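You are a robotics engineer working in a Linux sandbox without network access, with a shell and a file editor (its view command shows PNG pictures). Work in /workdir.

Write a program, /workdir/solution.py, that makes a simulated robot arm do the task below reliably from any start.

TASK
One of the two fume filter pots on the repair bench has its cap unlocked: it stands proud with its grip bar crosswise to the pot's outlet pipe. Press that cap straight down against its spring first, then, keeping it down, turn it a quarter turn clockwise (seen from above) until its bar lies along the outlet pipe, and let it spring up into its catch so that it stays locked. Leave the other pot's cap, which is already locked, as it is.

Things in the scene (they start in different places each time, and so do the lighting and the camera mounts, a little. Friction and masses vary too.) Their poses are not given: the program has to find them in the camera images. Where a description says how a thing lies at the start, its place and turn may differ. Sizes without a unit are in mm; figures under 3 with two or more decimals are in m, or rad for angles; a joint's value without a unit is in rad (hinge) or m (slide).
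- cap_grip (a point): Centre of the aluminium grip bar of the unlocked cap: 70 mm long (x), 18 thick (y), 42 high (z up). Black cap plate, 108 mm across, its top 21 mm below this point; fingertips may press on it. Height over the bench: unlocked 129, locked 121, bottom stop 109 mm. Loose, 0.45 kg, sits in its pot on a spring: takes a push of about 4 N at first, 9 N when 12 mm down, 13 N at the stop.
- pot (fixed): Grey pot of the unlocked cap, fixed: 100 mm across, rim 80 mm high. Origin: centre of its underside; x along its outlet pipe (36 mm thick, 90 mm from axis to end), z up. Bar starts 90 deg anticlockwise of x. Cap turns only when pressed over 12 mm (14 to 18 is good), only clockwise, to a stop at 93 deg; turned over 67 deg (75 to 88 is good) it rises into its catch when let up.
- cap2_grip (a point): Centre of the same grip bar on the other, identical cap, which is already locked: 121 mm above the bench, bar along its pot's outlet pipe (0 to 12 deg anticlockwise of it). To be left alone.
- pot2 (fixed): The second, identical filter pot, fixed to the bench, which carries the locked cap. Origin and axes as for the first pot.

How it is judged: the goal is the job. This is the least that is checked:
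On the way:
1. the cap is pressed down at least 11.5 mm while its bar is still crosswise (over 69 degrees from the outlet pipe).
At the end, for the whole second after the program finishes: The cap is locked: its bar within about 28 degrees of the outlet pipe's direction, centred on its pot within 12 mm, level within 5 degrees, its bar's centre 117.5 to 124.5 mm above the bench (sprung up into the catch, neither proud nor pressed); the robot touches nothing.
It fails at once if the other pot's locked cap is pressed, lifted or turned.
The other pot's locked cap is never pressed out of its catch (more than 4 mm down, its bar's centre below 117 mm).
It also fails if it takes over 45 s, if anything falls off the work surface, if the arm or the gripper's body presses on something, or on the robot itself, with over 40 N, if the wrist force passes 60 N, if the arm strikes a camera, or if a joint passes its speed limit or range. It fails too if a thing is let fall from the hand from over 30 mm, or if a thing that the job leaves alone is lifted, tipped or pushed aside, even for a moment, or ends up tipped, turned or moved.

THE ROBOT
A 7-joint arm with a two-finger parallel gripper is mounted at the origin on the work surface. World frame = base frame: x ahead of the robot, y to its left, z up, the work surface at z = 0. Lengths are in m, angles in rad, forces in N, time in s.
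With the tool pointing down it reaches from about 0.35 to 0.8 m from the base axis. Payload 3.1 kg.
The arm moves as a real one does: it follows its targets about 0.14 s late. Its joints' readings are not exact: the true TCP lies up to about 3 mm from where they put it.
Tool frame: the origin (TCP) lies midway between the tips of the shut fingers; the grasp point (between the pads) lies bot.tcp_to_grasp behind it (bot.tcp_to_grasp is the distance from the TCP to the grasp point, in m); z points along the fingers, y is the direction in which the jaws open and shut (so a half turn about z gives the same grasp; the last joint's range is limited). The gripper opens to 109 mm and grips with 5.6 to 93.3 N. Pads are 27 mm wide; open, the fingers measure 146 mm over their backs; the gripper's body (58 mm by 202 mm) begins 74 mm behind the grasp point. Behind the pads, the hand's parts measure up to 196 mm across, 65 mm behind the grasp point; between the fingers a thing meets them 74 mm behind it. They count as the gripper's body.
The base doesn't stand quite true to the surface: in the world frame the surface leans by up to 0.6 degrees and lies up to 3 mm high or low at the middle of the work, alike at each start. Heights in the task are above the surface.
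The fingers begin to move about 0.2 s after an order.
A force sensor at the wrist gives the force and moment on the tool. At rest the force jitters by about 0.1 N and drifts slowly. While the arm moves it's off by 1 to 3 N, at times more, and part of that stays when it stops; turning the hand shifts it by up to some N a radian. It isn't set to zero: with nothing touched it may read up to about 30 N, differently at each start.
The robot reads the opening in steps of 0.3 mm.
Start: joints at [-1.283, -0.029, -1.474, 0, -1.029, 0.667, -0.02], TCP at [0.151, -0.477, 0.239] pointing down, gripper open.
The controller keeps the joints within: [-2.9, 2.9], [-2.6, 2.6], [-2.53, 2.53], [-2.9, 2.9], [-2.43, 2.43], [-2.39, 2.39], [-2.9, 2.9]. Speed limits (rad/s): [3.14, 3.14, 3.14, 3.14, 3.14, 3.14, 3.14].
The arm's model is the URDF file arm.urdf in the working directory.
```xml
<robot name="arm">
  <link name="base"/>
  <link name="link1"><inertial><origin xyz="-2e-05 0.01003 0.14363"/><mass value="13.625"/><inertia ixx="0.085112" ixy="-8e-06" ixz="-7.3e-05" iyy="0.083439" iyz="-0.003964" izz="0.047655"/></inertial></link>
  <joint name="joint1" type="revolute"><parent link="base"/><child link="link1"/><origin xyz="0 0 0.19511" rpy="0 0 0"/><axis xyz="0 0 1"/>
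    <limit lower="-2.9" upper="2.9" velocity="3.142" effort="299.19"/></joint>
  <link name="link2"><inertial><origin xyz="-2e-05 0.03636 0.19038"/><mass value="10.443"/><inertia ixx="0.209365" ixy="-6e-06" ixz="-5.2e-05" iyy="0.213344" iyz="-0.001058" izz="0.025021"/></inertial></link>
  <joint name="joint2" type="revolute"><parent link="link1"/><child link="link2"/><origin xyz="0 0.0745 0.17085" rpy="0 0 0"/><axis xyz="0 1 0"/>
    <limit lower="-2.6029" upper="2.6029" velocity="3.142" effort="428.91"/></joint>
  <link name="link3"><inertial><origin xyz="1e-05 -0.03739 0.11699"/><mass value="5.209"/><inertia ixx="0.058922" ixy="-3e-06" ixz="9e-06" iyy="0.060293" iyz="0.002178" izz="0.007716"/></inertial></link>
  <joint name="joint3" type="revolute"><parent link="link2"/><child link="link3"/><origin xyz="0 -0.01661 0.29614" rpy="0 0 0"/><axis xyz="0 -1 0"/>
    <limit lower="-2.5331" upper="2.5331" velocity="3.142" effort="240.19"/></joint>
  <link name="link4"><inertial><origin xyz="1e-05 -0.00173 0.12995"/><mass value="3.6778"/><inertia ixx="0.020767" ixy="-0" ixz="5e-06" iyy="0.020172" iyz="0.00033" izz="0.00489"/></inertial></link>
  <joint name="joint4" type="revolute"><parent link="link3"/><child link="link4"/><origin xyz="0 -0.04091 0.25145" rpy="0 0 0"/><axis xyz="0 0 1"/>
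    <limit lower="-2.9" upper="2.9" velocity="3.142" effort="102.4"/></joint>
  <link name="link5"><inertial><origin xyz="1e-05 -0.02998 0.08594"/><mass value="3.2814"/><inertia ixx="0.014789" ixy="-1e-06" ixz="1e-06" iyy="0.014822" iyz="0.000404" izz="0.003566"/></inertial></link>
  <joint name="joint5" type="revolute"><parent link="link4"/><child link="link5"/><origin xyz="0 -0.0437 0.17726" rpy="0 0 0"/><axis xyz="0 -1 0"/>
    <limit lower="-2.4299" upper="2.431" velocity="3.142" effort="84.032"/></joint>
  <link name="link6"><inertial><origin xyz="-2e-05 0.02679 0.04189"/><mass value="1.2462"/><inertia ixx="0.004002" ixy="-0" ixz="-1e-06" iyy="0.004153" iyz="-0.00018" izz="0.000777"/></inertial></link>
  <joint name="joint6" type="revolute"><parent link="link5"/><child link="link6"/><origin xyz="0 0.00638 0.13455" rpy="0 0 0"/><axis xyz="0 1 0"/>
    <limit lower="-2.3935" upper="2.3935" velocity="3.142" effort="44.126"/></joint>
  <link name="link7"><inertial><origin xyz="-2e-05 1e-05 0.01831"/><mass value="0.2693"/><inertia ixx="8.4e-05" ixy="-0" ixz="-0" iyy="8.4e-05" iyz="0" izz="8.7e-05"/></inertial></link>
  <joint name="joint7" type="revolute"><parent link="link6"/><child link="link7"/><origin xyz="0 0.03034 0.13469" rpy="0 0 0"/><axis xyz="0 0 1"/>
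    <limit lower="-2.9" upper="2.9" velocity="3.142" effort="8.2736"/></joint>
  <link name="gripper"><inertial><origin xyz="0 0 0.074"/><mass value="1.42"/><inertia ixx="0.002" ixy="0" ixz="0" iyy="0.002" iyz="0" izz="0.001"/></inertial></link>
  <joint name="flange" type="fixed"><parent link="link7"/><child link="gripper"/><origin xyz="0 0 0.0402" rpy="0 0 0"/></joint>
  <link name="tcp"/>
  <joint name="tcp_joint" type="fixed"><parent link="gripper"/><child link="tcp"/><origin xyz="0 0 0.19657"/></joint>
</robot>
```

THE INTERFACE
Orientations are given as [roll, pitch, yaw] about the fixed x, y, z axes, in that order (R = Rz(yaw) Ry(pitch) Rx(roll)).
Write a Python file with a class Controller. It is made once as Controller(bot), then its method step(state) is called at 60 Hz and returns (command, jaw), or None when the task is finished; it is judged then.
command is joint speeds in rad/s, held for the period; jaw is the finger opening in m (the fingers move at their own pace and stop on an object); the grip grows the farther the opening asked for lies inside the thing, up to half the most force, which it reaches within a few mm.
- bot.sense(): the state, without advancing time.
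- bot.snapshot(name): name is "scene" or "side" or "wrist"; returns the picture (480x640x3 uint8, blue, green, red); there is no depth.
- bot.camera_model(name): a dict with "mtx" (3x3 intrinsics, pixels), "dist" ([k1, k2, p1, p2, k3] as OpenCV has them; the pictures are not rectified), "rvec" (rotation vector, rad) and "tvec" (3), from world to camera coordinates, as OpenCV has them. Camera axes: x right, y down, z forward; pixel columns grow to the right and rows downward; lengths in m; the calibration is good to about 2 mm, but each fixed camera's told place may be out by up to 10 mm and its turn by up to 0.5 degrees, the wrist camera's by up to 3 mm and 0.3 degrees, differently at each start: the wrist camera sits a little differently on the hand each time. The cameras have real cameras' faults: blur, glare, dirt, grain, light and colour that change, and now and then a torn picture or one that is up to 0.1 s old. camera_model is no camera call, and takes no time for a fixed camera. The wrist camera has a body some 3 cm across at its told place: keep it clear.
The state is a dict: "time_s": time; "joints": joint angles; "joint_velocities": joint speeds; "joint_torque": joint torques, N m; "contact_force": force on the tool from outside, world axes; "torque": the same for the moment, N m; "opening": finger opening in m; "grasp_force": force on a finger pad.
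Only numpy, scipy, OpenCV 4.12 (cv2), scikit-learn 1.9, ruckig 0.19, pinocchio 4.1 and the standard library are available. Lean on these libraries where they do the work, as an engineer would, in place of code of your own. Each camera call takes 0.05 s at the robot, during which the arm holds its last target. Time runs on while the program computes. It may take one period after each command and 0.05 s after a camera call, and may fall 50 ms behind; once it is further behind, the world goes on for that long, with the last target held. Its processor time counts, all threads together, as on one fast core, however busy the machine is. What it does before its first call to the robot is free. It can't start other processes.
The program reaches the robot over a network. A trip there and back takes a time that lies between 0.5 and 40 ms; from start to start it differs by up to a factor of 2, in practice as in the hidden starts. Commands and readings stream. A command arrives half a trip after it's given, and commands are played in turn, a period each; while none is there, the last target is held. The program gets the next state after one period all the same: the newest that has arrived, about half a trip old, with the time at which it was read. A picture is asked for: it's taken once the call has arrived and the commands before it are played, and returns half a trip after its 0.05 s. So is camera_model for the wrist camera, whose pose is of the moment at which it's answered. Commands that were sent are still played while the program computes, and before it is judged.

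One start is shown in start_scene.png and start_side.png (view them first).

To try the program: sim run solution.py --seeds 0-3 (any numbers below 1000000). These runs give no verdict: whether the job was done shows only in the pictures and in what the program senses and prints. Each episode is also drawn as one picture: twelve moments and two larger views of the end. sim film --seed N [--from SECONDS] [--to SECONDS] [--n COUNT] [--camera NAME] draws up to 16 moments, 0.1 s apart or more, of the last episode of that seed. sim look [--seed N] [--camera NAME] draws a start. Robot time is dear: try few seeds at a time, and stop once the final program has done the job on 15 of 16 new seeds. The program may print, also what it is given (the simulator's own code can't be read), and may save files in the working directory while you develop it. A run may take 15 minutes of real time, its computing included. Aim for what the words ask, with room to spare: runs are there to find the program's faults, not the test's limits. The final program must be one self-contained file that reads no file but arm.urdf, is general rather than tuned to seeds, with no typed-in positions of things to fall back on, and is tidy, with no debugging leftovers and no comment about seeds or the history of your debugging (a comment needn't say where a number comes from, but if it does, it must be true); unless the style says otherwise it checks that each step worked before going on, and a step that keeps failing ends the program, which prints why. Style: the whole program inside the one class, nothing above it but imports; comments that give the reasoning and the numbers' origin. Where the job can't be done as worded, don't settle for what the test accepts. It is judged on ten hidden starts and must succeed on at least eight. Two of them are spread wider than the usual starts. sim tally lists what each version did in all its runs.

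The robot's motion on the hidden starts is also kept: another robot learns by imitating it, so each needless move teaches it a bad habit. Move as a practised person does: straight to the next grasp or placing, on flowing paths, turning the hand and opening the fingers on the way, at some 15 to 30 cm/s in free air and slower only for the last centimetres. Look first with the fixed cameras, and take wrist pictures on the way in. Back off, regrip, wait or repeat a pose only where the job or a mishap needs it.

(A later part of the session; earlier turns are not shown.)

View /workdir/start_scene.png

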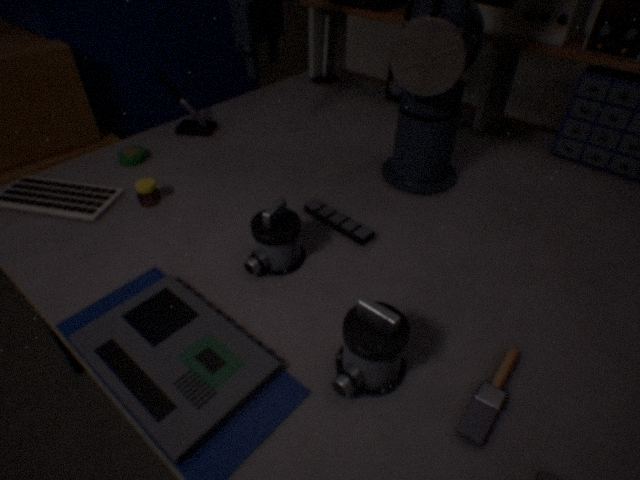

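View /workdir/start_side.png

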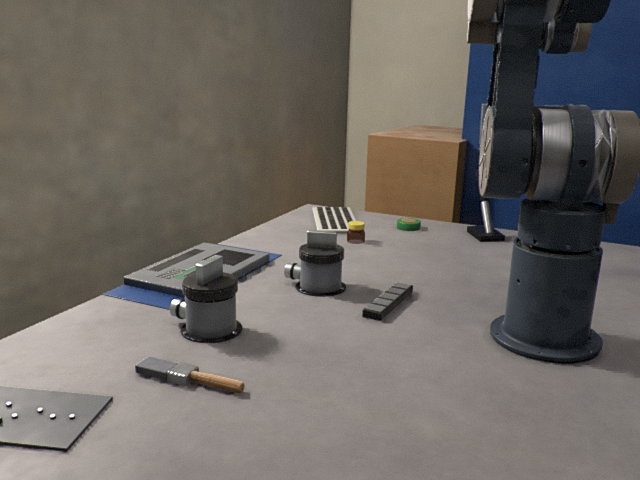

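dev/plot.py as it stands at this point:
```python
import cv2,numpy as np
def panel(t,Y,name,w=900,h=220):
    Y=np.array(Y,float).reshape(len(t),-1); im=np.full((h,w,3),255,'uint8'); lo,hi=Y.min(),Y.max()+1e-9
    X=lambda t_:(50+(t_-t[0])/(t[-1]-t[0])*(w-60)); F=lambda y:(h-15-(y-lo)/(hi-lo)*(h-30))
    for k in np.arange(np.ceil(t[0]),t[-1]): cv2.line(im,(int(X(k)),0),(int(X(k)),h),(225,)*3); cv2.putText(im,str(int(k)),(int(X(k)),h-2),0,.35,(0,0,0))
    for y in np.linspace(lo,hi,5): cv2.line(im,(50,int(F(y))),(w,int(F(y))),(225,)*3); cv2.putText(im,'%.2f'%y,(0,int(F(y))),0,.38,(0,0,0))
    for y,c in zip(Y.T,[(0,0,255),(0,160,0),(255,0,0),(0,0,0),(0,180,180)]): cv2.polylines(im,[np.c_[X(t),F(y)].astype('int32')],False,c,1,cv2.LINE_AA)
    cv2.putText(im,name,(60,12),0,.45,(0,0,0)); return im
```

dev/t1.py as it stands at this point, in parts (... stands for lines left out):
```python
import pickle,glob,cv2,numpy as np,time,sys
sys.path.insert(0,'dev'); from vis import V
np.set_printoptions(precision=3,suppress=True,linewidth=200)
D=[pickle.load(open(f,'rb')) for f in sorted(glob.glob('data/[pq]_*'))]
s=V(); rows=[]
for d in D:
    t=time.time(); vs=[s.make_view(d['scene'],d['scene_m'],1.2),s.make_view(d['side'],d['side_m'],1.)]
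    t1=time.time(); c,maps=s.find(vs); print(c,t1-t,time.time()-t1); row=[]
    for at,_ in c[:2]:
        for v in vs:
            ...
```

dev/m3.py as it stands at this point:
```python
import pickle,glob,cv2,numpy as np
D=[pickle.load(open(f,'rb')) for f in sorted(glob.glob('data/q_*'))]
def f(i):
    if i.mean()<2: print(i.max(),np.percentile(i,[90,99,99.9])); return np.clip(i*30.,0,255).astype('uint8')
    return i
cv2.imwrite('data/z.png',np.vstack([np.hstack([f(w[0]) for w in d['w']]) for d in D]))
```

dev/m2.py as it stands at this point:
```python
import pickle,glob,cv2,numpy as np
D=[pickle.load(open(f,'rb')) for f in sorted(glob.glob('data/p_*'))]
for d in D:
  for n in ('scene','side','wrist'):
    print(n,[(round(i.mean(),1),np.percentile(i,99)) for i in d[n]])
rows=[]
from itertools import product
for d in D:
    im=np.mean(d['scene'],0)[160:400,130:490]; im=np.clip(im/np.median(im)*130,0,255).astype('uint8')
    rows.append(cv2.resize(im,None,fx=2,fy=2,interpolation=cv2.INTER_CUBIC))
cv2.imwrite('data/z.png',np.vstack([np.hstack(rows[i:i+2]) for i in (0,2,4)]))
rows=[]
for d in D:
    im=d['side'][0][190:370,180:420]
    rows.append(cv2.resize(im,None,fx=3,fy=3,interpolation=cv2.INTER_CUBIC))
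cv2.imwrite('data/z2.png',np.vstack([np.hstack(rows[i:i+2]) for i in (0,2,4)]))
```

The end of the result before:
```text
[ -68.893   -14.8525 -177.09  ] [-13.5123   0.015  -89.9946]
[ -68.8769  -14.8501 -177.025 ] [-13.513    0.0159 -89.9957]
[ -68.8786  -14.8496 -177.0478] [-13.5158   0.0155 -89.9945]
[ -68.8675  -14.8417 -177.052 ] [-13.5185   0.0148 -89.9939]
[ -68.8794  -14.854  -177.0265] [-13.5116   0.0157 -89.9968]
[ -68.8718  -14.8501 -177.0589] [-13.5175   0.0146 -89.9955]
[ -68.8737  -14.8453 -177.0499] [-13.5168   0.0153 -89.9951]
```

```bash
cd /workdir; cat > solution.py <<'E'
from collections import deque
from types import SimpleNamespace

import cv2
import numpy as np
import pinocchio as pin
import ruckig


class Controller:
    """Locks the unlocked bayonet cap of a fume filter pot.

    The fixed cameras find both pots by matching an edge model and tell which cap is unlocked.
    They are only good to several mm, and the wrist camera can be too dark to use, so the wrist
    picture is an optional refinement and the hand finds the pot's axis by giving way to side force.

    The job is a generator that yields one command per period. Units: m, rad, s, N.
    """

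    # Shapes given in the task.
    PLATE_R, POT_R, RIM = 0.054, 0.050, 0.080
    BAR = np.array([0.070, 0.018, 0.042])
    PIPE_R, PIPE_END = 0.018, 0.090
    PROUD, LOCKED = 0.108, 0.100            # top of the plate: 21 mm under the bar's centre (129, 121)
    # Shapes fitted to camera pictures.
    FLANGE_R, FLANGE_H = 0.061, 0.009       # black foot of the pot
    PIPE_Z, BORE_R = 0.033, 0.014
    PIPE_BAND = (0.0655, 0.0745)            # black band round the pipe
    BEVEL = 0.002                           # rounded edges show this far under the top faces

    DT = 1 / 60
    LAG = 10                                # periods: the arm's 0.14 s plus a typical network trip
    TRIES = 3
    TIP_GAP = 0.009                         # fingertips over the plate: clears bench and TCP errors (3 mm each)
    JAW_WIDE, JAW_READY, JAW_GRIP = 0.109, 0.048, 0.010
    PRESS = 0.016                           # middle of the good 14 to 18 mm
    TURN = np.radians(86)                   # near the top of the good 75 to 88 deg, short of the stop at 93

    def __init__(self, bot):
        cv2.setNumThreads(1)
        self.bot = bot
        self.model = pin.buildModelFromUrdf("arm.urdf")
        self.data = self.model.createData()
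        self.tcp = self.model.getFrameId("tcp")
        self.strokes = []
        self.jaw = self.JAW_WIDE
        self.job = self.run()

    def step(self, state):
        self.state = state
        return next(self.job, None)

    # ------------------------------------------------------------------ the job

    def run(self):
        self.start_arm()
        try:
            yield from self.take_hold()
            yield from self.lock()
            print("Cap locked.")
        except RuntimeError as error:
            print("Giving up:", error)
        yield from self.let_go()

    def take_hold(self):
        for _ in range(self.TRIES):
            cap = self.survey()
            if cap is None:
                continue
            if (yield from self.approach(cap)) and (yield from self.grip()):
                return
            yield from self.let_go()
        raise RuntimeError("could not find and grip the unlocked cap")

    def approach(self, cap):
        """Swing over the cap and sink round its bar in one movement. False if something is in the way."""
        self.jaw = self.JAW_WIDE
        self.in_free_air = True
        move = np.array([*(cap.at[:2] - self.goal[:2]), 0, self.grip_yaw(cap) - self.goal[3]])
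        # A straight line can pass closer to the base than the arm reaches (0.35 m), so it bows outward.
        middle = self.goal[:2] + move[:2] / 2
        radius = np.linalg.norm(middle)
        bow = np.r_[middle / radius * max(0, 0.41 - radius), 0, 0]
        swing = self.stroke(move, 0.29, 0.6, bow)
        yield from self.wait(swing - 0.3)
        self.stroke([0, 0, self.PROUD + self.TIP_GAP - self.goal[2], 0], 0.10, 0.25)
        # The picture is taken once the lagging arm has stopped moving sideways, the cap between the open fingers.
        yield from self.wait(0.5)
        second_look = self.refine_with_wrist(cap)
        self.jaw = self.JAW_READY
        self.zero = np.mean(self.forces, axis=0)
        while self.strokes:
            next(second_look, None)
            if self.force()[2] > 6:         # over the sensor's error in motion
                print("Touched something on the way down.")
                self.strokes.clear()
                return False
            yield self.tick()
        return True

    def grip_yaw(self, cap):
        """Of the two equal grasps, the nearer one that leaves the last joint room for the turn."""
        yaws = self.goal[3] + (cap.bar - self.goal[3]) % np.pi + np.pi * np.arange(-2, 2)
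        swing = np.arctan2(cap.at[1], cap.at[0]) - np.arctan2(self.goal[1], self.goal[0])
        last_joint = self.q[6] + swing - (yaws - self.goal[3])
        yaws = yaws[(last_joint > -2.7) & (last_joint + np.pi / 2 < 2.7)]
        return yaws[np.argmin(np.abs(yaws - self.goal[3]))]

    def grip(self):
        """Close slowly, the hand giving way to whichever finger touches first."""
        self.in_free_air = False
        yield from self.wait(0.1)
        self.zero = np.mean(list(self.forces)[-5:], axis=0)
        for _ in range(round(4 / self.DT)):
            side = np.linalg.norm(self.force()[:2])
            if side < 3:
                self.jaw = max(self.JAW_GRIP, self.jaw - 0.025 * self.DT)
            yield self.tick(give=True)
            if self.jaw == self.JAW_GRIP and side < 3:
                break
        if not self.holding():
            print("The fingers did not close on the bar.")
        return self.holding()

    def holding(self):
        return abs(self.state["opening"] - self.BAR[1]) < 0.003 and self.state["grasp_force"] > 10

    def lock(self):
        start = self.goal.copy()
        self.stroke([0, 0, -self.PRESS, 0], 0.03, 0.12)
        yield from self.finish(0.2, give=True)
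        print("pressed", self.force())
        self.stroke([0, 0, 0, -self.TURN], 0.1, 0.3)
        yield from self.finish(0.2, give=True)
        print("turned", self.force())
        self.stroke([0, 0, 0.010, 0], 0.008, 0.1)
        yield from self.finish(0.2, give=True)
        print("up", self.force())

    def let_go(self):
        self.jaw = self.JAW_READY
        yield from self.wait(0.25)
        self.stroke([0, 0, 0.08, 0], 0.15, 0.5)
        yield from self.finish(0.2)

    # ------------------------------------------------------------------ motion

    def start_arm(self):
        self.q = self.state["joints"].copy()
        self.posture = self.q.copy()
        self.sent = deque([self.q] * self.LAG, self.LAG)
        self.offset = np.zeros(7)
        self.in_free_air = True
        self.forces = deque([self.state["contact_force"]], 20)
        self.zero = self.state["contact_force"]
        hand = self.hand(self.q)
        self.goal = np.r_[hand.translation, pin.rpy.matrixToRpy(hand.rotation)[2]]
        self.wrist = self.bot.camera_model("wrist")
        self.hand_to_camera = pin.SE3(cv2.Rodrigues(self.wrist["rvec"])[0], self.wrist["tvec"]) * hand

    def hand(self, q):
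        pin.framesForwardKinematics(self.model, self.data, q)
        return self.data.oMf[self.tcp].copy()

    def force(self):
        return np.mean(list(self.forces)[-3:], axis=0) - self.zero

    def stroke(self, move, speed, accel, bow=0):
        """Start a jerk-limited move of the goal (x, y, z, yaw) and return its duration.

        Strokes add up, so overlapping ones flow into each other. A radian counts as 0.1 m,
        the reach of the gripper's body from its axis.
        """
        move = np.asarray(move, float)
        length = max(np.linalg.norm(move[:3]), 0.1 * abs(move[3]), 1e-4)
        limits = ruckig.InputParameter(1)
        limits.target_position = [1.0]
        limits.max_velocity, limits.max_acceleration = [speed / length], [accel / length]
        limits.max_jerk = [6 * accel / length]
        timing = ruckig.Trajectory(1)
        ruckig.Ruckig(1).calculate(limits, timing)
        self.strokes.append(SimpleNamespace(timing=timing, move=move, bow=bow, time=0.0, done=0.0))
        return timing.duration

    def wait(self, seconds, give=False):
        for _ in range(round(seconds / self.DT)):
            yield self.tick(give)

    def finish(self, settle, give=False):
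        while self.strokes:
            yield self.tick(give)
        yield from self.wait(settle, give)

    def tick(self, give=False):
        """Advance the goal by one period and return the command that follows it."""
        self.forces.append(self.state["contact_force"])
        for s in self.strokes:
            s.time += self.DT
            u = s.timing.at_time(min(s.time, s.timing.duration))[0][0]
            done = u * s.move + 4 * u * (1 - u) * s.bow
            self.goal += done - s.done
            s.done = done
        self.strokes = [s for s in self.strokes if s.time < s.timing.duration]
        if give:
            side = self.force()[:2]
            size = np.linalg.norm(side) + 1e-9
            self.goal[:2] += side / size * min(0.0005 * max(0, size - 1.0), 0.02) * self.DT

        # Only speeds can be sent, so the standing offset between their sum and the joints is learned in free air.
        if self.in_free_air:
            self.offset += 0.04 * (self.state["joints"] - self.sent[0] - self.offset)
        q = self.q + self.offset
        hand = self.hand(q)
        facing = pin.rpy.rpyToMatrix(np.pi, 0, self.goal[3])
        error = np.r_[self.goal[:3] - hand.translation, pin.log3(facing @ hand.rotation.T)]
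        jacobian = pin.computeFrameJacobian(self.model, self.data, q, self.tcp, pin.LOCAL_WORLD_ALIGNED)
        speed = np.linalg.pinv(jacobian, 1e-3) @ error * 0.5 / self.DT
        speed /= max(1, np.abs(speed).max() / 2.2)      # 70 % of the joints' limit
        self.q = self.q + speed * self.DT
        self.sent.append(self.q)
        return speed, self.jaw

    # ------------------------------------------------------------------ finding the cap

    def survey(self):
        """The unlocked cap's place and bar direction from the fixed cameras, or None if in doubt."""
        views = []
        for name, blur in (("scene", 1.2), ("side", 1.0)):      # the scene camera is the grainier
            # The median of three pictures drops a torn one and thins the grain.
            a, b, c = (self.grey(self.bot.snapshot(name)) for _ in range(3))
            median = np.maximum(np.minimum(a, b), np.minimum(np.maximum(a, b), c))
            model = self.bot.camera_model(name)
            views.append(self.make_view(median, model, cv2.Rodrigues(model["rvec"])[0], model["tvec"], blur))
        spots = self.find_pots(views)
        if spots is None:
            print("Two pots are not to be seen.")
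            return None
        pots = [self.measure_pot(views, spots[i], spots[1 - i]) for i in (0, 1)]
        # Exactly one cap is unlocked, so only the difference counts, and lighting biases cancel.
        cap, other = sorted(pots, key=lambda pot: -pot.unlocked)
        if cap.unlocked - other.unlocked < 25:
            print("Cannot tell which cap is unlocked.")
            return None
        return cap

    def find_pots(self, views):
        """The two places in reach where both pictures best show a pot's outline."""
        xy = self.grid(0.85, 0.005)
        xy = xy[self.in_reach(xy, 0)]
        places = np.c_[xy, np.zeros(len(xy))]
        total = 0
        for view in views:
            score = self.outline_map(view)
            # The camera's told pose may be some 8 pixels out; the blurred term breaks the ties this leaves.
            score = cv2.dilate(score, np.ones((9, 9))) + 0.1 * cv2.GaussianBlur(cv2.dilate(score, None), None, 3)
            cell = np.clip(np.round(self.project(view, places) / 2).astype(int), 0, [319, 239])
            total = total + score[cell[:, 1], cell[:, 0]]
        spots = []
        for _ in range(2):
            if total.max() < 0.6:
                return None
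            spots.append(places[total.argmax()])
            total = np.where(np.linalg.norm(places - spots[-1], axis=1) < 2 * self.FLANGE_R, 0, total)
        return spots

    @staticmethod
    def in_reach(xy, margin):
        radius = np.hypot(xy[..., 0], xy[..., 1])
        return (xy[..., 0] > 0.15 - margin) & (radius > 0.3 - margin) & (radius < 0.85 + margin)

    def outline_map(self, view):
        """For every second pixel, how well a pot standing there fits; one outline serves a 40 pixel tile."""
        score = np.zeros((240, 320), np.float32)
        shifts = self.grid(19, 2)
        top = (self.PROUD + self.LOCKED) / 2
        for row in range(0, 240, 20):
            for col in range(0, 320, 20):
                ray = self.ray(view, (2 * col + 19, 2 * row + 19))
                at = view.eye - ray * view.eye[2] / ray[2]
                if ray[2] < 0 and self.in_reach(at, 0.1):
                    outline = self.template(view, at, self.round_edges(view.eye - at, top, 12), top)
                    fit = self.match(view.direction, outline, shifts) / self.length(outline)
                    score[row:row + 20, col:col + 20] = fit.reshape(20, 20)
        return score

    def measure_pot(self, views, at, other):
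        """A pot's place, its bar's direction, and the evidence that its cap is the unlocked one."""
        top = (self.PROUD + self.LOCKED) / 2
        wide, near = self.grid(14, 1), self.grid(1.5, 0.75)
        centre = np.array([0, 0, self.RIM])
        pixels = []
        for view in views:
            outline = self.template(view, at, self.round_edges(view.eye - at, top), top, other=other)
            pixels.append(self.project(view, at + centre) + wide[self.match(view.slope, outline, wide).argmax()])
        at = self.triangulate(views, pixels, self.RIM)
        # What each camera's pose error leaves over is carried along as a shift of its picture.
        shifts = [pixel - self.project(view, at + centre) + near for view, pixel in zip(views, pixels)]

        def cap_fits(top, angles):
            bar, total = self.bar_edges(top), 0
            for view, shift in zip(views, shifts):
                body = self.template(view, at, self.round_edges(view.eye - at, top), top, other=other)
                bars = [self.template(view, at, self.turned(bar, a), top, bar=a, other=other) for a in angles]
                fits = self.match(view.slope, body, shift) + [self.match(view.slope, b, shift) for b in bars]
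                total = total + fits.max(axis=1)
            return total

        def pipe_fit(angle):
            total = 0
            for view, shift in zip(views, shifts):
                eye = view.eye - at
                edges = np.vstack([self.round_edges(eye, top),
                                   self.turned(self.pipe_edges(eye @ self.rotation(angle)), angle)])
                total += self.match(view.slope, self.template(view, at, edges, top, pipe=angle, other=other),
                                    shift).max()
            return total

        coarse = np.radians(np.arange(0, 180, 7.5))
        fits = {}
        for height in (self.PROUD, self.LOCKED):
            angles = coarse[cap_fits(height, coarse).argmax()] + np.radians(np.arange(-6, 7, 1.5))
            fit = cap_fits(height, angles)
            fits[height] = fit.max(), angles[fit.argmax()]
        # Two independent signs: the cap stands 8 mm higher, and the pipe lies across the bar, not along it.
        higher = fits[self.PROUD][0] - fits[self.LOCKED][0]
        across = max(pipe_fit(fits[self.PROUD][1] + a) for a in np.radians([-95, -90, -85, 85, 90, 95]))
        along = max(pipe_fit(fits[self.LOCKED][1] - a) for a in np.radians([0, 6, 12, 180, 186, 192]))
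        return SimpleNamespace(at=at, bar=fits[self.PROUD][1], unlocked=higher + across - along, dbg=(higher, across - along))

    def triangulate(self, views, pixels, height):
        """The place on the bench whose point at this height lies nearest to the cameras' rays."""
        rays = [self.ray(view, pixel) for view, pixel in zip(views, pixels)]
        across = [np.eye(3) - np.outer(ray, ray) for ray in rays]
        offsets = [a @ (view.eye - [0, 0, height]) for a, view in zip(across, views)]
        return np.r_[np.linalg.lstsq(np.vstack(across)[:, :2], np.hstack(offsets))[0], 0]

    def refine_with_wrist(self, cap):
        """Correct the descent from one wrist picture. Yields often, so that the arm keeps moving meanwhile."""
        before = self.state["joints"]
        picture = self.bot.snapshot("wrist")
        camera = self.hand_to_camera * self.hand((before + self.bot.sense()["joints"]) / 2).inverse()
        self.dbg = dict(pic=picture, cam=camera.homogeneous, cap=(cap.at.copy(), cap.bar))
        view = self.make_view(self.grey(picture), self.wrist, camera.rotation, camera.translation, 1.5)
        # The gripper's body and the open fingers fill these parts of the picture.
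        for field in (view.slope, view.direction):
            field[322:] = field[258:, :192] = field[258:, 394:] = 0
        at, angle, top = cap.at, cap.bar, self.PROUD

        def outline(at, angle):
            edges = np.vstack([self.round_edges(view.eye - at, top), self.turned(self.bar_edges(top), angle)])
            return self.template(view, at, edges, top, bar=angle)

        for radius, step in ((30, 2), (2, 0.5)):
            yield
            shifts = self.grid(radius, step)
            shift = shifts[self.match(view.slope, outline(at, angle), shifts).argmax()]
            middle = at + [0, 0, top]
            at = at + self.triangulate([view], [self.project(view, middle) + shift], middle[2]) - [*at[:2], 0]
            # The picture may be a little old, so the distance is taken from the cap's size in it.
            sight = (view.eye - at - [0, 0, top]) / (view.eye[2] - at[2] - top)
            for moves, turns in ((np.arange(-6, 7, 2), [0]), ([0], np.arange(-4, 5))):
                yield
                poses = [(at + sight * m * step / 1000, angle + np.radians(t * step / 1.5)) for m in moves for t in turns]
                at, angle = max(poses, key=lambda pose: self.match(view.slope, outline(*pose), self.grid(1, 1)).max())
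        found = outline(at, angle)
        quality = self.match(view.direction, found, np.zeros((1, 2)))[0] / self.length(found)
        print("wrist", picture.mean(), quality, (at - cap.at) * 1000, np.degrees(angle - cap.bar))
        self.dbg["found"] = found
        if quality > 0.2:
            self.stroke([*(at - cap.at)[:2], 0, angle - cap.bar], 0.05, 0.25)

    # ------------------------------------------------------------------ matching edges in a picture

    @staticmethod
    def grey(picture):
        return cv2.transform(picture.astype(np.float32), np.full((1, 3), 1 / 3))

    @staticmethod
    def make_view(grey, model, rotation, translation, blur):
        """A rectified camera with the gradient of its log brightness, which does not depend on exposure."""
        grey = cv2.undistort(cv2.medianBlur(grey, 3) if blur > 1 else grey, model["mtx"], model["dist"])
        # The added floor keeps the grain in black parts from turning into edges.
        log = cv2.log(cv2.GaussianBlur(grey, None, blur) + float(0.15 * np.median(grey[:320:4, ::4]) + 1))
        gx, gy = cv2.Sobel(log, -1, 1, 0, scale=1 / 8), cv2.Sobel(log, -1, 0, 1, scale=1 / 8)
        size = cv2.magnitude(gx, gy)
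        # "direction" counts all clear edges alike, for searching; "slope" keeps their peaks, for measuring.
        flat, peaked = size + 0.03, np.sqrt(0.1 * (size + 0.02))
        return SimpleNamespace(matrix=model["mtx"] @ np.c_[rotation, translation], eye=-rotation.T @ translation,
                               direction=cv2.merge([gx / flat, gy / flat]),
                               slope=cv2.merge([gx / peaked, gy / peaked]))

    @staticmethod
    def project(view, points):
        h = points @ view.matrix[:, :3].T + view.matrix[:, 3]
        return h[..., :2] / h[..., 2:]

    @staticmethod
    def ray(view, pixel):
        ray = np.linalg.solve(view.matrix[:, :3], [*pixel, 1])
        return ray / np.linalg.norm(ray)

    @staticmethod
    def grid(radius, step):
        k = np.arange(-radius, radius + step / 2, step)
        return np.stack(np.meshgrid(k, k), axis=-1).reshape(-1, 2)

    def template(self, view, at, edges, top, bar=None, pipe=None, other=None):
        """Pixels, normals (as long as their segments) and signs of the visible edges of a pot standing at `at`."""
        middle = (edges[:, :3] + edges[:, 3:6]) / 2
        hidden = self.hidden(middle, view.eye - at, top, bar, pipe)
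        if other is not None:
            hidden |= self.hidden(middle + at - other, view.eye - other, self.PROUD)
        edges = edges[~hidden]
        a, b = self.project(view, edges[:, :3] + at), self.project(view, edges[:, 3:6] + at)
        normals = (b - a)[:, ::-1] * [-1, 1]
        return ((a + b) / 2).astype(np.float32), normals.astype(np.float32), edges[:, 6].astype(np.float32)

    @staticmethod
    def length(template):
        return np.linalg.norm(template[1], axis=1).sum()

    @staticmethod
    def match(field, template, shifts):
        """A score for each pixel shift: gradient across the edges counts for it, gradient along them against."""
        pixels, n, sign = template
        if not len(pixels):
            return np.zeros(len(shifts))
        g = cv2.remap(field, shifts[:, None].astype(np.float32) + pixels, None, cv2.INTER_LINEAR)
        across = g[..., 0] * n[:, 0] + g[..., 1] * n[:, 1]
        along = g[..., 0] * n[:, 1] - g[..., 1] * n[:, 0]
        return (np.where(sign == 0, np.abs(across), across * sign) - 0.5 * np.abs(along)).sum(axis=1)

    # ------------------------------------------------------------------ the pot's edge model
    # An edge is a row (start xyz, end xyz, sign) about the pot's origin. Sign 1: darker on its left
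    # as seen from outside, -1: darker on its right, 0: depends on the light. `top` is the plate's height.

    @staticmethod
    def line(start, end, count, sign):
        points = np.linspace(start, end, count + 1)
        return np.column_stack([points[:-1], points[1:], np.full(count, sign)])

    @staticmethod
    def arc(radius, z, middle, half, count, sign):
        a = middle + half * (np.arange(count + 1) * 2 / count - 1)
        points = np.column_stack([radius * np.cos(a), radius * np.sin(a), np.full(count + 1, z)])
        return np.column_stack([points[:-1], points[1:], np.full(count, sign)])

    @staticmethod
    def rotation(angle):
        return pin.rpy.rpyToMatrix(0, 0, float(angle))

    def turned(self, edges, angle):
        rotation = self.rotation(angle).T
        return np.column_stack([edges[:, :3] @ rotation, edges[:, 3:6] @ rotation, edges[:, 6]])

    def round_edges(self, eye, top, count=24):
        """Plate, pot and foot as seen from `eye`."""
        facing = np.arctan2(eye[1], eye[0])

        def seen(radius):
            return np.arccos(min(1, radius / np.hypot(eye[0], eye[1])))

        # Under a proud cap a dark gap shows, so the black's lower edge rises only half as much as the plate.
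        skirt, plate = self.RIM + (top - self.LOCKED) / 2, top - self.BEVEL
        edges = [self.arc(self.PLATE_R, plate, facing + np.pi, np.pi - seen(self.PLATE_R), count, 1)]
        for radius, z, sign in ((self.PLATE_R, plate, 0), (self.PLATE_R, skirt, 1),
                                (self.POT_R, self.FLANGE_H, -1), (self.FLANGE_R, 0, 1)):
            edges.append(self.arc(radius, z, facing, seen(radius), count, sign))
        for side in (-1, 1):
            for radius, low, high, pieces, sign in ((self.PLATE_R, skirt, plate, count // 8, side),
                                                    (self.POT_R, self.FLANGE_H, self.RIM, count // 4, 0)):
                a = facing + side * seen(radius)
                x, y = radius * np.cos(a), radius * np.sin(a)
                edges.append(self.line([x, y, low], [x, y, high], pieces, sign))
        return np.vstack(edges)

    def bar_edges(self, top):
        corners = np.array([[1, 1], [-1, 1], [-1, -1], [1, -1]]) * self.BAR[:2] / 2
        high = top + self.BAR[2] - self.BEVEL
        edges = []
        for a, b, count in zip(corners, np.roll(corners, -1, axis=0), (14, 4, 14, 4)):
            edges += [self.line([*a, top], [*b, top], count, 0), self.line([*a, high], [*b, high], count, 0),
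                      self.line([*a, top], [*a, high], 8, 0)]
        return np.vstack(edges)

    def pipe_edges(self, eye):
        """The pipe along x as seen from `eye`; it is built along z and then laid down."""
        facing = np.arctan2(eye[2] - self.PIPE_Z, eye[1])
        edges = [self.arc(self.PIPE_R, x, facing, np.pi / 2, 12, sign)
                 for x, sign in zip((*self.PIPE_BAND, self.PIPE_END), (1, -1, 0))]
        if eye[0] > 0.3 * np.linalg.norm(eye):      # looking into its dark mouth
            edges.append(self.arc(self.BORE_R, self.PIPE_END, facing, np.pi, 12, 1))
        for a in (facing - np.pi / 2, facing + np.pi / 2):
            y, z = self.PIPE_R * np.cos(a), self.PIPE_R * np.sin(a)
            edges.append(self.line([y, z, self.POT_R], [y, z, self.PIPE_END], 8, 0))
        return np.vstack(edges)[:, [2, 0, 1, 5, 3, 4, 6]] + [0, 0, self.PIPE_Z, 0, 0, self.PIPE_Z, 0]

    def hidden(self, points, eye, top, bar=None, pipe=None):
        """Which points the pot's own solids hide from `eye`. The solids are shrunk so as not to hide their edges."""
        shrink = self.BEVEL + 0.0005
        rays = eye - points + 1e-9

        def slab(p, d, low, high):
            a, b = (low + shrink - p) / d, (high - shrink - p) / d
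            return np.minimum(a, b), np.maximum(a, b)

        def cylinder(p, d, radius, low, high):
            a, b = d[:, 0] ** 2 + d[:, 1] ** 2, p[:, 0] * d[:, 0] + p[:, 1] * d[:, 1]
            root = np.sqrt(np.maximum(b * b - a * (p[:, 0] ** 2 + p[:, 1] ** 2 - (radius - shrink) ** 2), 0))
            enter, leave = slab(p[:, 2], d[:, 2], low, high)
            return np.maximum(np.maximum((-b - root) / a, enter), 0) < np.minimum((-b + root) / a, leave)

        hidden = cylinder(points, rays, self.PLATE_R, self.RIM, top) | cylinder(points, rays, self.POT_R, 0, top)
        if pipe is not None:
            axes = self.rotation(pipe)[:, [1, 2, 0]]
            hidden |= cylinder((points - [0, 0, self.PIPE_Z]) @ axes, rays @ axes, self.PIPE_R, 0, self.PIPE_END)
        if bar is not None:
            axes = self.rotation(bar)
            enter, leave = slab((points - [0, 0, top + self.BAR[2] / 2]) @ axes, rays @ axes, -self.BAR / 2, self.BAR / 2)
            hidden |= np.maximum(enter.max(axis=1), 0) < leave.min(axis=1)
        return hidden
E
cat > dev/t4.py <<'E'
import pickle,glob,cv2,numpy as np,time,sys,itertools
sys.path.insert(0,'.'); from solution import Controller
np.set_printoptions(precision=3,suppress=True,linewidth=200)
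class B:
    def __init__(s,d): s.d=d; s.i=0
    def snapshot(s,n): s.i+=1; return s.d[n][s.i%3]
    def camera_model(s,n): return s.d[n+'_m']
for f in sorted(glob.glob(sys.argv[1])):
    d=pickle.load(open(f,'rb')); c=Controller(B(d)); mp=c.measure_pot; P=[]
    c.measure_pot=lambda *a:(P.append(mp(*a)),P[-1])[1]
    t=time.process_time(); cap=c.survey(); t=time.process_time()-t
    P.sort(key=lambda p:-p.unlocked)
    print(round(t,2),*[(p.at[:2],round(np.degrees(p.bar),1).item(),np.array(p.dbg).astype(int)) for p in P])
E
OMP_NUM_THREADS=1 python dev/t4.py 'data/[pq]_*' | sed 's/array//g'
```

```text
0.57 (([0.598, 0.205]), 45.0, ([73, 69])) (([ 0.57 , -0.113]), 144.0, ([-182,  -49]))
0.49 (([ 0.585, -0.166]), 133.5, ([ 36, 116])) (([0.439, 0.25 ]), 174.0, ([-206, -227]))
0.31 (([0.566, 0.112]), 40.5, ([100,  65])) (([ 0.606, -0.167]), 39.0, ([ -86, -114]))
0.42 (([ 0.589, -0.268]), 97.5, ([51, 86])) (([0.437, 0.209]), 142.5, ([-142,  -80]))
0.3 (([0.605, 0.231]), 42.0, ([147,  74])) (([ 0.493, -0.15 ]), 153.0, ([-144,  -77]))
0.37 (([ 0.41, -0.25]), 69.0, ([52, 87])) (([0.549, 0.138]), 135.0, ([-118,  -78]))
0.46 (([0.59 , 0.166]), 42.0, ([89, 57])) (([ 0.542, -0.199]), 120.0, ([-146,  -28]))
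0.35 (([ 0.49 , -0.232]), 55.5, ([42, 52])) (([0.554, 0.133]), 135.0, ([-156,  -71]))
0.29 (([ 0.459, -0.301]), 57.0, ([58, 66])) (([0.401, 0.353]), 145.5, ([-177,  -59]))
0.27 (([0.558, 0.072]), 54.0, ([83, 72])) (([ 0.488, -0.247]), 37.5, ([-84, -99]))
0.32 (([ 0.491, -0.094]), 127.5, ([45, 67])) (([0.525, 0.099]), 30.0, ([-175, -197]))
0.45 (([0.51 , 0.196]), 34.5, ([42, 58])) (([ 0.495, -0.293]), 172.5, ([-134,  -68]))
0.44 (([0.536, 0.176]), 75.0, ([102,  84])) (([ 0.509, -0.255]), 18.0, ([ -81, -137]))
0.44 (([ 0.484, -0.126]), 72.0, ([52, 97])) (([0.657, 0.292]), 40.5, ([-172, -241]))
0.3 (([ 0.542, -0.19 ]), 54.0, ([27, 50])) (([0.581, 0.154]), 16.5, ([-191, -233]))
0.3 (([ 0.566, -0.191]), 90.0, ([ 22, 125])) (([0.584, 0.103]), 58.5, ([   1, -182]))
0.28 (([ 0.598, -0.143]), 51.0, ([46, 51])) (([0.526, 0.331]), 15.0, ([-226, -275]))
0.27 (([0.58 , 0.209]), 51.0, ([67, 37])) (([ 0.487, -0.202]), 141.0, ([-148,  -29]))
0.29 (([ 0.58 , -0.029]), 103.5, ([ 8, 85])) (([0.532, 0.193]), 36.0, ([-153, -200]))
0.46 (([0.49 , 0.209]), 46.5, ([33, 84])) (([ 0.555, -0.084]), 151.5, ([-213,  -45]))
0.43 (([ 0.514, -0.121]), 93.0, ([ 0, 63])) (([0.452, 0.093]), 138.0, ([-218,  -58]))
0.49 (([0.553, 0.002]), 76.5, ([ 57, 130])) (([ 0.403, -0.211]), 39.0, ([-116,  -61]))
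0.38 (([0.598, 0.205]), 45.0, ([73, 69])) (([ 0.57 , -0.113]), 144.0, ([-182,  -49]))
0.49 (([ 0.585, -0.166]), 133.5, ([ 36, 116])) (([0.439, 0.25 ]), 174.0, ([-206, -227]))
0.41 (([0.541, 0.17 ]), 73.5, ([138, 135])) (([ 0.568, -0.076]), 159.0, ([-76, -81]))
0.35 (([ 0.562, -0.198]), 57.0, ([ 6, 55])) (([0.447, 0.324]), 42.0, ([-164, -288]))
```

```bash
cd /workdir; cat > dev/tail.py <<'E'


import pickle as _p, time as _t
_Base=Controller
class _Bot:
    def __init__(s,b): s.b=b; s.pics=[]; s.models={}
    def snapshot(s,n):
        i=s.b.snapshot(n); s.pics.append((n,i)); return i
    def camera_model(s,n):
        s.models[n+'_m']=m=s.b.camera_model(n); return m
    def __getattr__(s,a): return getattr(s.b,a)
class Controller(_Base):
    def __init__(s,bot):
        np.set_printoptions(precision=2,suppress=True)
        super().__init__(_Bot(bot)); s.log=[]
    def survey(s):
        c=super().survey(); s.cap0=c; print('cap',c and (c.at*1000,np.degrees(c.bar),c.unlocked)); return c
    def step(s,st):
        r=super().step(st); h=s.hand(st['joints'])
        s.log.append(dict(st,goal=s.goal.copy(),zero=s.zero.copy(),jaw=s.jaw,p=np.r_[h.translation,pin.rpy.matrixToRpy(h.rotation)]))
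        if r is None:
            d=dict(s.bot.models,log=s.log,dbg=getattr(s,'dbg',None),cap=vars(s.cap0) if s.cap0 else None)
            for n in ('scene','side','wrist'): d[n]=[i for k,i in s.bot.pics if k==n]
            d['end']={n:s.bot.b.snapshot(n) for n in ('scene','side','wrist')}
            fn='/workdir/data/r_%d.pkl'%(_t.time()*1000); print(fn); _p.dump(d,open(fn,'wb'))
        return r
E
cat > dev/go.sh <<'E'
cd /workdir; cat solution.py ${2:+dev/$2} dev/tail.py > dev/run.py; sim run dev/run.py --seeds $1 | tee dev/last.txt
E
cat > dev/pl.py <<'E'
import pickle,re,sys; sys.path.insert(0,'dev')
from plot import *
cols=[]
fs=re.findall(r'/workdir/data/r_\d+.pkl',open('dev/last.txt').read())
if len(sys.argv)>1: fs=[fs[int(i)] for i in sys.argv[1:]]
for f in fs[:4]:
    L=pickle.load(open(f,'rb'))['log']; i0=[i for i,l in enumerate(L) if l['p'][2]<.14][0]; L=L[i0:]
    g=lambda k:np.array([l[k] for l in L]); t=g('time_s'); p=g('p'); G=g('goal'); k=40
    y=np.unwrap(p[:,5]); h=190
    cols.append(np.vstack([panel(t,g('contact_force')-g('zero'),'F',h=h),panel(t,np.c_[g('torque')[:,2]-g('torque')[20,2],g('joint_torque')[:,6],y-y[0]],'Tz,tau7,yaw',h=h),
      panel(t,np.c_[(p[:,:2]-G[0,:2]),(G[:,:2]-G[0,:2])]*1000,'xy',h=h),panel(t,np.clip(np.c_[p[:,2],G[:,2]]*1000,0,125),'z',h=h),panel(t,np.c_[g('opening')*1000,g('jaw')*1000,g('grasp_force')],'jaw',h=h)]))
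while len(cols)<4: cols.append(cols[0]*0)
cv2.imwrite('data/z.png',np.vstack([np.hstack(cols[:2]),np.hstack(cols[2:])]))
E
bash dev/go.sh 0-3; python dev/pl.py
```

View /workdir/data/z.png

```text
seed 0: ran (14.84 s, 0.24 s of it while the program computed)
  peaks (forces smoothed over 0.04 s; joint_speed as a share of its limit): {'wrist_N': 11.89, 'joint_speed': 0.32}
  printed:
    cap (array([566.36, 111.55,   0.  ]), np.float64(40.5), np.float32(173.15784))
    wrist 141.23434787326389 0.5824139 [ 7.2  -2.06 -1.  ] 0.999999999999995
    pressed [-2.19  0.7  10.14]
    turned [-0.57  1.97 10.48]
    up [ 4.4   0.75 -4.47]
    Cap locked.
    /workdir/data/r_1799215215950.pkl
seed 1: ran (14.18 s, 0.23 s of it while the program computed)
  peaks (forces smoothed over 0.04 s; joint_speed as a share of its limit): {'wrist_N': 9.47, 'joint_speed': 0.32}
  printed:
    cap (array([ 584.5 , -166.14,    0.  ]), np.float64(133.5), np.float32(150.33429))
    wrist 0.026478949652777778 0.058505364 [ 7.85 -2.95  7.  ] 0.9999999999999887
    pressed [-1.67  0.65  9.54]
    turned [-0.61 -0.14  9.5 ]
    up [ 3.77 -1.72 -3.68]
    Cap locked.
    /workdir/data/r_1799215216947.pkl
seed 2: ran (15.17 s, 0.26 s of it while the program computed)
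  peaks (forces smoothed over 0.04 s; joint_speed as a share of its limit): {'wrist_N': 12.2, 'joint_speed': 0.32}
  printed:
    cap (array([599.5 , 205.91,   0.  ]), np.float64(43.5), np.float32(127.015564))
    wrist 100.10127495659722 0.56486887 [ -4.59 -13.59  -5.  ] 4.666666666666665
    pressed [-2.62 -0.06 11.49]
    turned [-1.24  2.94 10.78]
    up [ 5.76  1.71 -6.68]
    Cap locked.
    /workdir/data/r_1799215217479.pkl
seed 3: ran (14.03 s, 0.23 s of it while the program computed)
  peaks (forces smoothed over 0.04 s; joint_speed as a share of its limit): {'wrist_N': 10.07, 'joint_speed': 0.32}
  printed:
    cap (array([ 589.19, -268.28,    0.  ]), np.float64(97.5), np.float32(136.00806))
    wrist 40.95079969618055 0.447687 [ 2.34  5.82 -4.  ] 0.0
    pressed [-2.43  0.5   9.74]
    turned [-0.23 -0.53  9.68]
    up [ 3.8  -2.17 -2.85]
    Cap locked.
    /workdir/data/r_1799215216512.pkl
seed 0 drawn, picture: /workdir/pics/film_30_0.png
seed 1 drawn, picture: /workdir/pics/film_30_1.png
seed 2 drawn, picture: /workdir/pics/film_30_2.png
seed 3 drawn, picture: /workdir/pics/film_30_3.png
4 run
```

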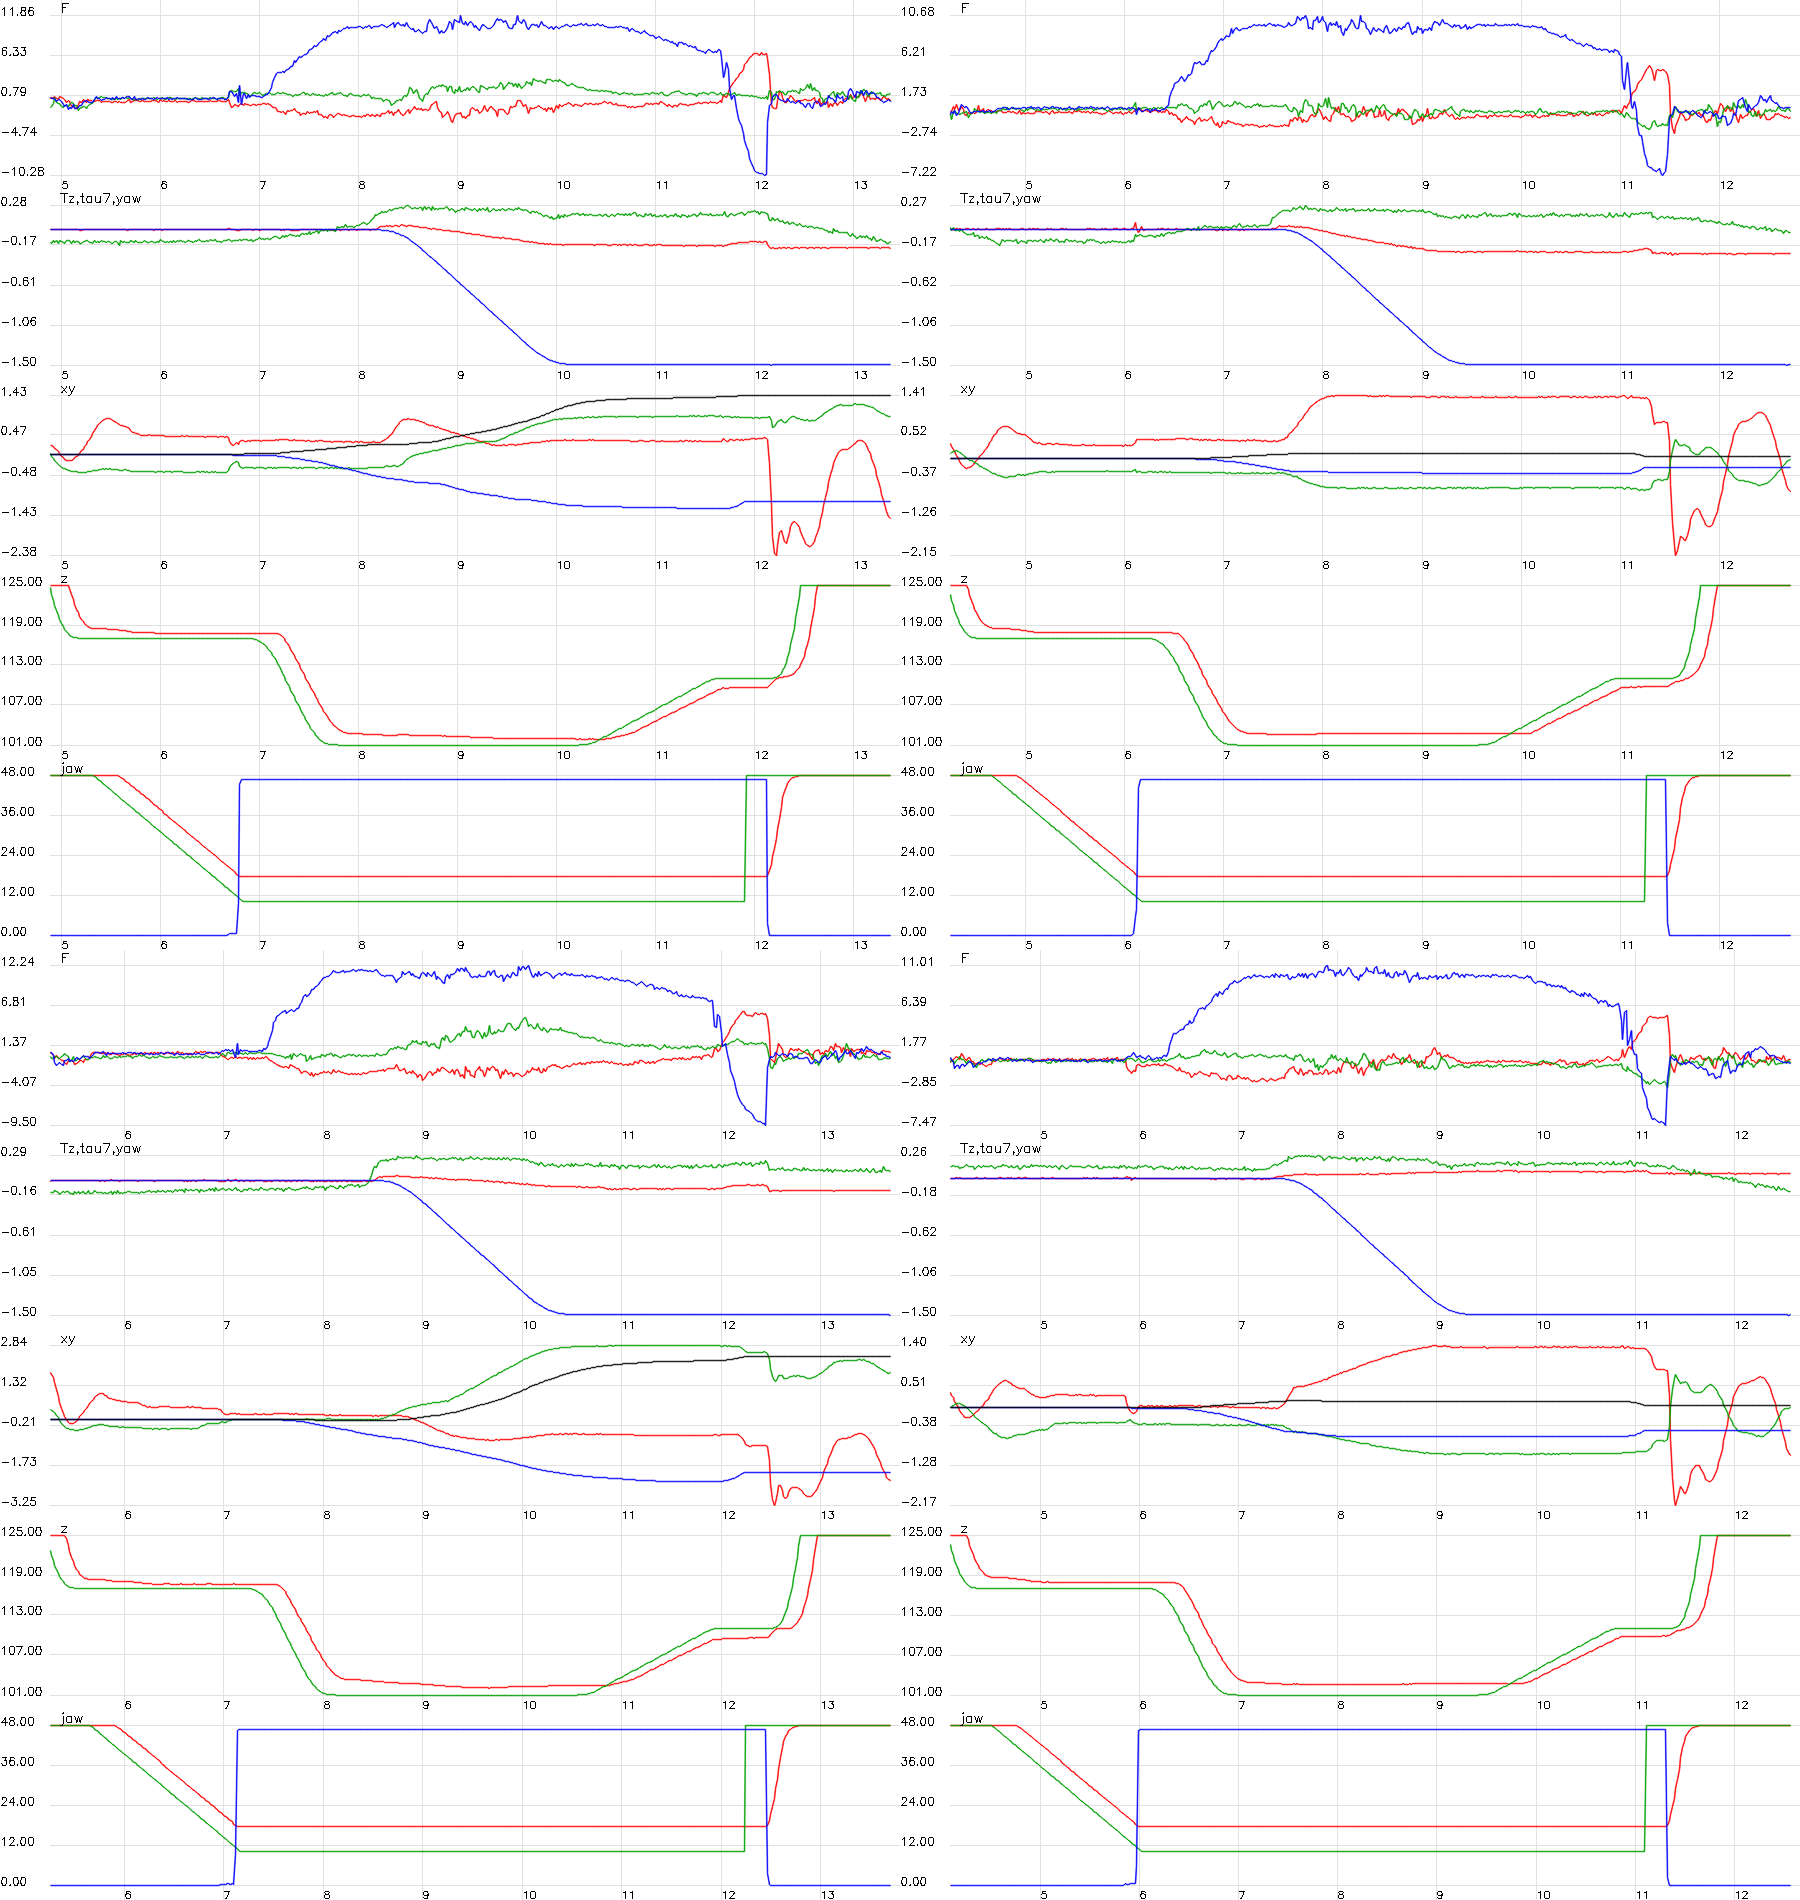

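View /workdir/pics/film_30_2.png

```bash
cd /workdir; cat > dev/wv.py <<'E'
import pickle,re,sys,cv2,numpy as np
fs=re.findall(r'/workdir/data/r_\d+.pkl',open('dev/last.txt').read()); R=[]
for f in fs:
    d=pickle.load(open(f,'rb')); m=d['wrist_m']; im=cv2.undistort(d['wrist'][0],m['mtx'],m['dist']); im=(255*(im/255)**.6).astype('uint8')
    im=cv2.resize(im[110:350,160:430],None,fx=1.7,fy=1.7)
    if d['dbg'] and 'found' in d['dbg']:
        for p in d['dbg']['found'][0]: cv2.circle(im,tuple(((p-[160,110]+.5)*1.7).astype(int)),1,(0,0,255),-1)
    R.append(im)
while len(R)%4: R.append(R[0]*0)
cv2.imwrite('data/z2.png',np.vstack([np.hstack(R[i:i+4]) for i in range(0,len(R),4)]))
E
python dev/wv.py
```

View /workdir/data/z2.png

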